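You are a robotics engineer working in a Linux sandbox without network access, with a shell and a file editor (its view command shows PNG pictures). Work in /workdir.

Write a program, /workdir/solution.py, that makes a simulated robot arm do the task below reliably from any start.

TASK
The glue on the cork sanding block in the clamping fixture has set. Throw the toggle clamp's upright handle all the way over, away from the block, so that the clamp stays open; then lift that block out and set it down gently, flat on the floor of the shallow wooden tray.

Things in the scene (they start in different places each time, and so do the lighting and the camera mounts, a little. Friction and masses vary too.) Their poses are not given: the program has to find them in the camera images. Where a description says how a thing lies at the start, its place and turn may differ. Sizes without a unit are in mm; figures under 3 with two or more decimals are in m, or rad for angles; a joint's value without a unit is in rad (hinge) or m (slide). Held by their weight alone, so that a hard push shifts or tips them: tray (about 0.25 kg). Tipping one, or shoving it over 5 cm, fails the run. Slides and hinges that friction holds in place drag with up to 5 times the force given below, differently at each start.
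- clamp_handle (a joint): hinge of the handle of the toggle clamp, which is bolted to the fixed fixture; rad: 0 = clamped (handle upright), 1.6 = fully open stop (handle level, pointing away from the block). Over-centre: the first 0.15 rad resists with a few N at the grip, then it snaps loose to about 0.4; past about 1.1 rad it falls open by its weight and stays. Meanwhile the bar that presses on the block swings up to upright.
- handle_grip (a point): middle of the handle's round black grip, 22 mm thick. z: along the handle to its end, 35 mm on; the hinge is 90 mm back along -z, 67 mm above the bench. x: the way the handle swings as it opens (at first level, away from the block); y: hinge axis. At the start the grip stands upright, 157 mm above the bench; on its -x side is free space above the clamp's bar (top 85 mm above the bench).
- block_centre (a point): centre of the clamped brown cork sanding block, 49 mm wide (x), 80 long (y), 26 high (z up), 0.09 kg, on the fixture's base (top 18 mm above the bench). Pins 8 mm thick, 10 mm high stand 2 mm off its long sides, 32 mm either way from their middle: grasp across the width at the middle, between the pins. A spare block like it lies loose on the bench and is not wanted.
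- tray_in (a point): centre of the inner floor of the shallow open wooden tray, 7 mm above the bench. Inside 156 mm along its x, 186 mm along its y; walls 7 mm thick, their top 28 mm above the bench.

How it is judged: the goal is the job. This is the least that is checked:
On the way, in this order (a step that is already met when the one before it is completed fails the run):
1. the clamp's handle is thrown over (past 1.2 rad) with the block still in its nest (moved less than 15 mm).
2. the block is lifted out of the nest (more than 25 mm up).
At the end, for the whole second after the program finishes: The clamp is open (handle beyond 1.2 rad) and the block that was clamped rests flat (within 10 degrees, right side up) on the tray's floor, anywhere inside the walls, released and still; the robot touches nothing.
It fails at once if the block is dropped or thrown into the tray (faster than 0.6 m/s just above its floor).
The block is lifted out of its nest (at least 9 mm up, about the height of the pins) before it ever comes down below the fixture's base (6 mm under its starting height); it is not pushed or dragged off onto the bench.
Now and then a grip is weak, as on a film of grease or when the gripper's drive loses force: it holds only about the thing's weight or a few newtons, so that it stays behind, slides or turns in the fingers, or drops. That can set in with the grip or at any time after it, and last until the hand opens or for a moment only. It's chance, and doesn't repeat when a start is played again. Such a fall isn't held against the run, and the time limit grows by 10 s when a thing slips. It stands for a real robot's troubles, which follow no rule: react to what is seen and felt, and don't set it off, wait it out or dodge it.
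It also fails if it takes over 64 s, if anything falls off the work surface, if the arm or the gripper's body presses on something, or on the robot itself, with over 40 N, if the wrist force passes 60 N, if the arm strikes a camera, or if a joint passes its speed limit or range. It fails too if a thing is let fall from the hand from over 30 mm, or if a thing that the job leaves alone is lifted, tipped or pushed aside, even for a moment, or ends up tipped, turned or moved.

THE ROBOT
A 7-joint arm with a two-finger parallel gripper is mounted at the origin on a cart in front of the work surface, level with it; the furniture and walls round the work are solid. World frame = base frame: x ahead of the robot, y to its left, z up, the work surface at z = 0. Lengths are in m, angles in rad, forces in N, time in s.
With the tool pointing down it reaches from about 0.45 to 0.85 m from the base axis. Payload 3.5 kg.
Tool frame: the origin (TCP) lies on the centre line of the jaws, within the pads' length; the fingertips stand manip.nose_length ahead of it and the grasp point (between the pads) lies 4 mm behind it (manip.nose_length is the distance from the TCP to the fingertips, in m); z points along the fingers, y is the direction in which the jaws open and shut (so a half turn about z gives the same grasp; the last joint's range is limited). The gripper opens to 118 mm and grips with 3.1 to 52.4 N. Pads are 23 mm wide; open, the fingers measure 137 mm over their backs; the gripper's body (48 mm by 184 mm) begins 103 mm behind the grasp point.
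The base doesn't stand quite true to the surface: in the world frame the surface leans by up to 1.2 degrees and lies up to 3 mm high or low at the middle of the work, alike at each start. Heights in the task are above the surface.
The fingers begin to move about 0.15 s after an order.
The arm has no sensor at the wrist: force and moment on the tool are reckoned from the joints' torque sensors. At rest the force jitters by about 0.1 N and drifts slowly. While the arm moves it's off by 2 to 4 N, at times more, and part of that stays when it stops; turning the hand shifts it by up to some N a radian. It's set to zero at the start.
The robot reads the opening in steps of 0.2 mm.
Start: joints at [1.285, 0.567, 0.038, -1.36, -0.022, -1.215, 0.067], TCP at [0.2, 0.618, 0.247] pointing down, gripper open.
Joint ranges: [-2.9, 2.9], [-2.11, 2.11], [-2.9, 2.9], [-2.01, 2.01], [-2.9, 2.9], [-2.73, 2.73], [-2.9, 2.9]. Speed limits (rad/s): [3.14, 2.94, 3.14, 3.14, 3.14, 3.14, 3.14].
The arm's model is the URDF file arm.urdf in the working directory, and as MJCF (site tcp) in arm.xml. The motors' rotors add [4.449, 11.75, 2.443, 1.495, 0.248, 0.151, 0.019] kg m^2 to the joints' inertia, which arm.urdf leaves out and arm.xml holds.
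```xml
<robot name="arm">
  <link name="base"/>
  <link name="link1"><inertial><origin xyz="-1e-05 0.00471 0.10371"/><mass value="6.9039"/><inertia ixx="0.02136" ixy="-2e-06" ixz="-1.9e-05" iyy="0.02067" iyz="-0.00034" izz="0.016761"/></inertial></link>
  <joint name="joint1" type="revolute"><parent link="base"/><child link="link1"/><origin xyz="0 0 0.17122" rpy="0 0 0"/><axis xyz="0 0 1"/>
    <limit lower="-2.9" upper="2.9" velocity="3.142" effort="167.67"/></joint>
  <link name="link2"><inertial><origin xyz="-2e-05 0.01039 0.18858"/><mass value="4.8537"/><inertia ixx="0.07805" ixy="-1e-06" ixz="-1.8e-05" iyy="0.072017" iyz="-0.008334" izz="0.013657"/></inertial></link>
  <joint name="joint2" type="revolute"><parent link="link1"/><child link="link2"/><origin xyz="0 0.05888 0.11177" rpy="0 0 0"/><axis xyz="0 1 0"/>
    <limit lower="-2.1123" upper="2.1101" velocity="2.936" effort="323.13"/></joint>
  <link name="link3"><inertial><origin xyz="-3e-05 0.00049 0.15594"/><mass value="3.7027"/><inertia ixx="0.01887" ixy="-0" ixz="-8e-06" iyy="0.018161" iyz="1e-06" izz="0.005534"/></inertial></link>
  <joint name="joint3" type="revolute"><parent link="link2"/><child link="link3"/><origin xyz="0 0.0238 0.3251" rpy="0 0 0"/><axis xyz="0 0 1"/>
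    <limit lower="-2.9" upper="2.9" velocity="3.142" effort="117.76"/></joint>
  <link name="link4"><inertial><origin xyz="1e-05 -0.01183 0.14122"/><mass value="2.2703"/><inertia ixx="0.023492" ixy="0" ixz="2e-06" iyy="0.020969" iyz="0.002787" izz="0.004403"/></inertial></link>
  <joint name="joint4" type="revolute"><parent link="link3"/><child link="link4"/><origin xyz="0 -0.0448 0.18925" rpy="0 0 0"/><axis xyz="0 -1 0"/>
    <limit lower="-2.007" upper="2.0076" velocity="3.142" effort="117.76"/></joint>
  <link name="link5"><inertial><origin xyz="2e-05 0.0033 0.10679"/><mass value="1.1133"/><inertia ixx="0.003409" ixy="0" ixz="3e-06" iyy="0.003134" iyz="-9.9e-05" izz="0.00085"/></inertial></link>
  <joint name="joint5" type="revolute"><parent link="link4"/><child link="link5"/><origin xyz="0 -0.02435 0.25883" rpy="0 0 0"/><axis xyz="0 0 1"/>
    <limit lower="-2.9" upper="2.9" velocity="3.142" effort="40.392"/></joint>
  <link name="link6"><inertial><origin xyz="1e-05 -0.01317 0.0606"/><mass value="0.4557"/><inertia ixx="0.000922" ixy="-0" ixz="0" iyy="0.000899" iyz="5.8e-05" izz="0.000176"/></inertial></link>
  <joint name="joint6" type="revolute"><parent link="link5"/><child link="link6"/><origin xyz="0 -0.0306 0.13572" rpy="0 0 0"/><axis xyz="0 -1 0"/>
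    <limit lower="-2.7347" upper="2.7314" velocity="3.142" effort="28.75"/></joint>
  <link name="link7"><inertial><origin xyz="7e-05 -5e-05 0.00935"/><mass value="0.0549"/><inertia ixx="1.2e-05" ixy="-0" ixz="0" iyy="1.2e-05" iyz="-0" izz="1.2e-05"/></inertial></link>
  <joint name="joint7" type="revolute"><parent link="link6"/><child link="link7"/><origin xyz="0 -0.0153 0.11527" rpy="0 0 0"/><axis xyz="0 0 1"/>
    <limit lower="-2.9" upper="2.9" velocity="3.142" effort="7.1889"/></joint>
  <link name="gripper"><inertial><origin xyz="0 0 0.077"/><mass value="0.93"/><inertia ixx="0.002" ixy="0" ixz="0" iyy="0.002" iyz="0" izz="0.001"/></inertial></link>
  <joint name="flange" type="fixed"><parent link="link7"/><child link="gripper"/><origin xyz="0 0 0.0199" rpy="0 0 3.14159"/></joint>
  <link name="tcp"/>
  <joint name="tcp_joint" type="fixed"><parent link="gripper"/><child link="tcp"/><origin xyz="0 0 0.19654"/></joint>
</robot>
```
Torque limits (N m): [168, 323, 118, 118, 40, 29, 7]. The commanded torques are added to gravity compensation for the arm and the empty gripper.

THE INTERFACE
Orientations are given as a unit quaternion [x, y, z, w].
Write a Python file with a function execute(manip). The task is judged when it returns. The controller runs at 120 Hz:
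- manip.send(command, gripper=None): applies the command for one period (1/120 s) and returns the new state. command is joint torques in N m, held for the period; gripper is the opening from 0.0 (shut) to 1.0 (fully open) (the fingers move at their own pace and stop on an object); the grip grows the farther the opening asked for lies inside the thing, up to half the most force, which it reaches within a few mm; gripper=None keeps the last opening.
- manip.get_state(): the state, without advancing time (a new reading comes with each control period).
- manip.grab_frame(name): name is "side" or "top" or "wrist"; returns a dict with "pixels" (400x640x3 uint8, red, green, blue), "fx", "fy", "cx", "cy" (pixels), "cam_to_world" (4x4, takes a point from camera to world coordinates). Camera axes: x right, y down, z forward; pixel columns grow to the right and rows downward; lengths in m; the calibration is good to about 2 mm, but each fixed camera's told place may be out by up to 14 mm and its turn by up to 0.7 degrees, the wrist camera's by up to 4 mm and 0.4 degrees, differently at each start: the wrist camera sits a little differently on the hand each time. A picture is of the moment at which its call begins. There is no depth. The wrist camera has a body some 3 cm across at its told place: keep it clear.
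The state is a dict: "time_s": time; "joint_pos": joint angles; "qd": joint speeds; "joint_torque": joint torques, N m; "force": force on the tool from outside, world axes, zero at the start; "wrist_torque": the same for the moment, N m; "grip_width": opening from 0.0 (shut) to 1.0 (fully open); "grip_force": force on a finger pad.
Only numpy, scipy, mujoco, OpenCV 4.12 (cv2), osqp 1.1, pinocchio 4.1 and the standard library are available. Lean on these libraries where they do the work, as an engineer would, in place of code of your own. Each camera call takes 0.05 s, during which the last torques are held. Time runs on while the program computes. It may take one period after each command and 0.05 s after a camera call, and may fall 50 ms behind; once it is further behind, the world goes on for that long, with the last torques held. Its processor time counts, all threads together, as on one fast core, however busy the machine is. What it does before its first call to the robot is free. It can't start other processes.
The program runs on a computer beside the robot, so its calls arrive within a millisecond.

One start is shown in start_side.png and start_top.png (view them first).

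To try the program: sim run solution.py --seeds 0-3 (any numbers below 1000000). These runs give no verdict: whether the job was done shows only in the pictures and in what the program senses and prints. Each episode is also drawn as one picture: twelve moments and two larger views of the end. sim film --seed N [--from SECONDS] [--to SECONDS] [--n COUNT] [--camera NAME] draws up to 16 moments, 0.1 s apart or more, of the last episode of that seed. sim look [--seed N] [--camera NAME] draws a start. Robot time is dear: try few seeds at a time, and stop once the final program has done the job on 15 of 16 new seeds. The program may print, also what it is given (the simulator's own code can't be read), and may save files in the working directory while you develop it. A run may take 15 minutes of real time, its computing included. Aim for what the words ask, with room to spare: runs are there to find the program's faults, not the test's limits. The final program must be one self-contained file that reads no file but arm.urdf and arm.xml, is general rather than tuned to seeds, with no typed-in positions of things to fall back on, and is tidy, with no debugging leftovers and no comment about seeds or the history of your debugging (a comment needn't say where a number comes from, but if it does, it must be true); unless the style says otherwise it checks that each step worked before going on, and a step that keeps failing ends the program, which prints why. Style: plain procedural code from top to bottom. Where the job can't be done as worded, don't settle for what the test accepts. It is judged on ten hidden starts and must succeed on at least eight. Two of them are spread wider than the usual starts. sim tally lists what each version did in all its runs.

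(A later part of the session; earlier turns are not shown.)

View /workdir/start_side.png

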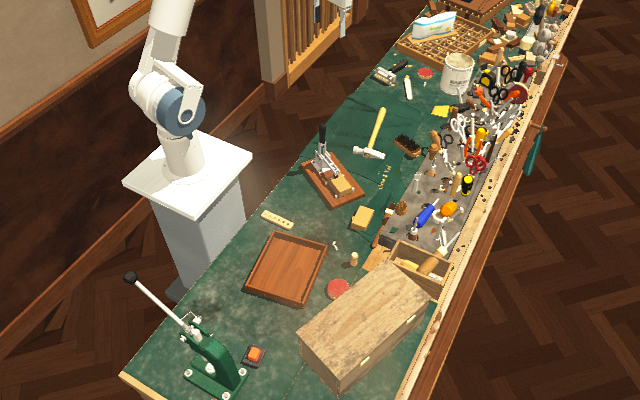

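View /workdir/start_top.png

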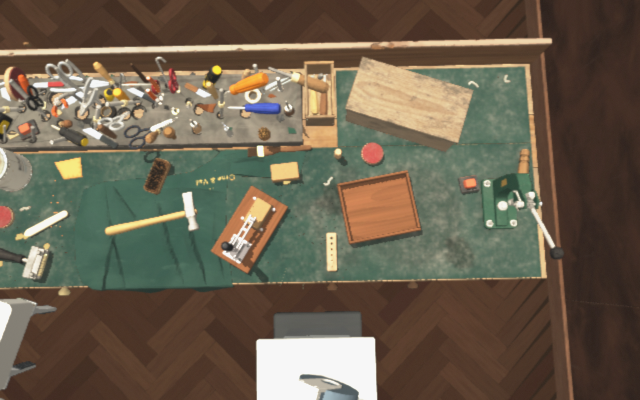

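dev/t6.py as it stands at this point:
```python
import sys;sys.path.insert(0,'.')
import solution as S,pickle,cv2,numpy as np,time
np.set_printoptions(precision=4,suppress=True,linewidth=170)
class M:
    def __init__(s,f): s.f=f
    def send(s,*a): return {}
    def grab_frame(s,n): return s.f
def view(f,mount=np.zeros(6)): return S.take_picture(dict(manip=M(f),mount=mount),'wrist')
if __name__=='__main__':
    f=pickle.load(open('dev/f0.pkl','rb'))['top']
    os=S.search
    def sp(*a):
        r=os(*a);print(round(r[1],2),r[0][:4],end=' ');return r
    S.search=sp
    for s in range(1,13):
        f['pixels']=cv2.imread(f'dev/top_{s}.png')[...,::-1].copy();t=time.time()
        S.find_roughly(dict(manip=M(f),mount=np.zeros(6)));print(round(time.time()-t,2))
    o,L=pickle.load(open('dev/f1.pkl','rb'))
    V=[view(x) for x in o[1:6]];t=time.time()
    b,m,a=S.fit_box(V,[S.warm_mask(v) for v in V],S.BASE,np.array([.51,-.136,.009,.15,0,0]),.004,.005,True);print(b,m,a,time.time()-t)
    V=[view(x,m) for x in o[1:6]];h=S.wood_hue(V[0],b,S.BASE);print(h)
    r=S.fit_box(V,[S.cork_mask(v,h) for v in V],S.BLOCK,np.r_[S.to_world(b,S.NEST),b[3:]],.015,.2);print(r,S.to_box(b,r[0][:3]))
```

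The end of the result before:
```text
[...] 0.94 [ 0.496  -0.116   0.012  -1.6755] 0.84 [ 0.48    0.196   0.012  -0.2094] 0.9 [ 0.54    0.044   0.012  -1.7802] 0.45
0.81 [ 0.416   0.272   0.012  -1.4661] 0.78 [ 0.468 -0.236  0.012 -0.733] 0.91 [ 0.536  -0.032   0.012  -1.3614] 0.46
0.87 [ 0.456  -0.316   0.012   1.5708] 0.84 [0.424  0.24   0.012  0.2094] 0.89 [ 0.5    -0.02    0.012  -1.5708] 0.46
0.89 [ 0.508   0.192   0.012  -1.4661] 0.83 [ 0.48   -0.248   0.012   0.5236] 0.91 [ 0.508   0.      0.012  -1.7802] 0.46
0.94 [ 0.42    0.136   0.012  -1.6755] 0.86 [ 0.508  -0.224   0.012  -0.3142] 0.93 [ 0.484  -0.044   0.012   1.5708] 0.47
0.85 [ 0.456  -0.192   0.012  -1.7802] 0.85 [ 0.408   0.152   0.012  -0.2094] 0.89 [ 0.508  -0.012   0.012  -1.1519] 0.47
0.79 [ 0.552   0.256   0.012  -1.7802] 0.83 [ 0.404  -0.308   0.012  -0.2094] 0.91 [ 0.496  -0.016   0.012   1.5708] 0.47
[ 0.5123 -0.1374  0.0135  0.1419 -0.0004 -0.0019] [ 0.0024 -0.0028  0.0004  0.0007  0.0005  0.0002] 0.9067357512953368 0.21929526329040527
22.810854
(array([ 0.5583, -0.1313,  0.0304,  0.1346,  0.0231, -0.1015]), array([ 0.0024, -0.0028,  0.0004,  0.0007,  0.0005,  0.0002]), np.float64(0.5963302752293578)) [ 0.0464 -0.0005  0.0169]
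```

```bash
cd /workdir; cat > dev/t7.py <<'E'
from t6 import *
def overlay(f,v,mask,boxes,centre,k=3,w=130,h=100):
    c=S.project(v,centre[None,:3])[0].astype(int);x0=np.clip(c[0]-w,0,640-2*w);y0=np.clip(c[1]-h,0,400-2*h)
    im=f['pixels'][...,::-1].copy();m=mask.astype(np.uint8);im[(m-cv2.erode(m,np.ones((3,3))))>0]=(255,0,255)
    im=cv2.resize(im[y0:y0+2*h,x0:x0+2*w],None,fx=k,fy=k,interpolation=cv2.INTER_NEAREST)
    for b,s in boxes:
        for p in S.project(v,S.to_world(b,S.outline_points(v,b,s))): cv2.circle(im,tuple(((p-[x0,y0]+.5)*k).astype(int)),2,(255,0,0),-1)
    return im
if __name__=='__main__':
    o,L=pickle.load(open('dev/f1.pkl','rb'));o=o[1:6]
    V=[view(x) for x in o]
    for dl in(-.004,-.002,0,.002):
      for dw in (-.003,-.0015,0):
        b,m,a=S.fit_box(V,[S.warm_mask(v) for v in V],S.BASE+[dl,dw,0],np.array([.51,-.136,.009,.15,0,0]),.004,.005,True);print(dl,dw,b,m,a)
    b,m,a=S.fit_box(V,[S.warm_mask(v) for v in V],S.BASE,np.array([.51,-.136,.009,.15,0,0]),.004,.005,True)
    V=[view(x,m) for x in o];h=S.wood_hue(V[0],b,S.BASE)
    M_=[S.cork_mask(v,h) for v in V]
    r=S.fit_box(V,M_,S.BLOCK,np.r_[S.to_world(b,S.NEST),b[3:]],.015,.2)
    im=[overlay(f,v,k,[(b,S.BASE),(r[0],S.BLOCK)],b) for f,v,k in zip(o,V,M_)]
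    cv2.imwrite('dev/m.png',np.vstack([np.hstack(im[:2]),np.hstack(im[2:4])]))
E
PYTHONPATH=dev python3 dev/t7.py
```

View /workdir/dev/m.png

```text
Traceback (most recent call last):
  File "/workdir/dev/t7.py", line 1, in <module>
    from t6 import *
  File "/workdir/dev/t6.py", line 2, in <module>
    import solution as S,pickle,cv2,numpy as np,time
  File "/workdir/solution.py", line 14, in <module>
    import cv2
ModuleNotFoundError: No module named 'cv2'
```

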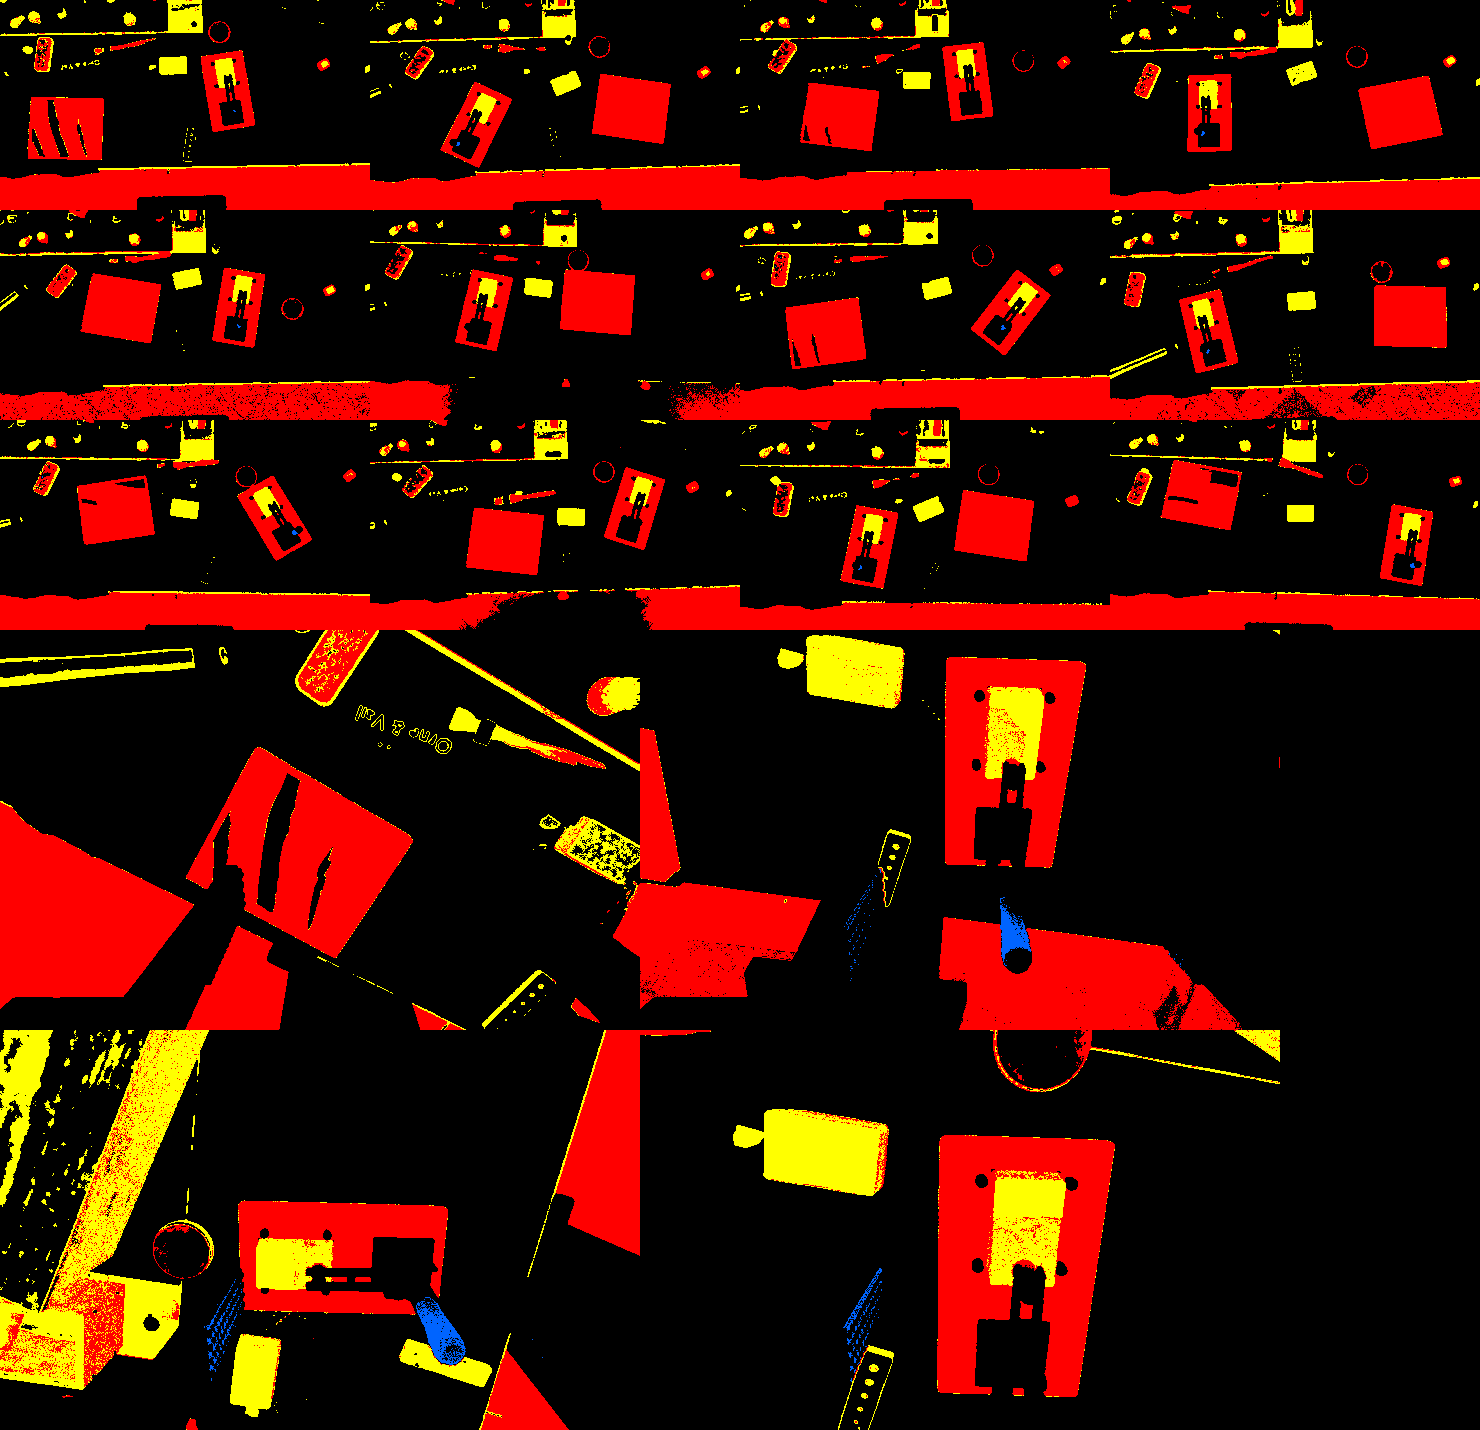

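```bash
cd /workdir; python3 dev/t7.py
```

View /workdir/dev/m.png

```text
-0.004 -0.003 [ 0.5122 -0.1369  0.0196  0.1436 -0.     -0.0007] [ 0.0028 -0.0004  0.0019  0.0008 -0.     -0.0007] 0.8341968911917098
-0.004 -0.0015 [ 0.5124 -0.1369  0.0187  0.1425  0.0003 -0.0017] [ 0.0025 -0.0004  0.001   0.0014  0.0005  0.0001] 0.9067357512953368
-0.004 0 [ 0.5127 -0.1368  0.0164  0.142   0.0015 -0.0001] [ 0.0023 -0.0016  0.0012  0.0008  0.0004  0.0006] 0.9119170984455959
-0.002 -0.003 [ 0.5118 -0.1371  0.0179  0.1435 -0.0017 -0.0005] [ 0.0024 -0.0009  0.0014  0.0011  0.0002 -0.0007] 0.7849740932642487
-0.002 -0.0015 [ 0.5122 -0.1372  0.0166  0.1429 -0.001  -0.0028] [ 0.0026 -0.0015  0.0012  0.0008  0.0004 -0.0006] 0.8911917098445595
-0.002 0 [ 0.5124 -0.1371  0.0155  0.1425  0.0007 -0.0022] [ 0.0021 -0.0019  0.0005  0.0011  0.001  -0.0001] 0.9093264248704663
0 -0.003 [ 0.5117 -0.1374  0.0162  0.1422 -0.0016 -0.0021] [ 0.002  -0.0021  0.0006 -0.0002  0.0004 -0.0004] 0.6595744680851063
0 -0.0015 [ 0.512  -0.1375  0.0156  0.1427 -0.0032 -0.0028] [ 0.0027 -0.0024  0.0003  0.      0.0001 -0.0008] 0.8393782383419689
0 0 [ 0.5123 -0.1374  0.0135  0.1419 -0.0004 -0.0019] [ 0.0024 -0.0028  0.0004  0.0007  0.0005  0.0002] 0.9067357512953368
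0.002 -0.003 [ 0.511  -0.1376  0.0132  0.1473 -0.0023 -0.0007] [ 0.0011 -0.0025  0.0005 -0.      0.0009 -0.0006] 0.6032608695652174
0.002 -0.0015 [ 0.5113 -0.1374  0.0134  0.1458 -0.001  -0.0008] [ 0.0014 -0.0025  0.0003  0.0005  0.0013 -0.0015] 0.6983695652173914
0.002 0 [ 0.5119 -0.1375  0.012   0.1424 -0.001  -0.0011] [ 0.0023 -0.0035  0.0001  0.      0.0003 -0.0002] 0.8783068783068783
```

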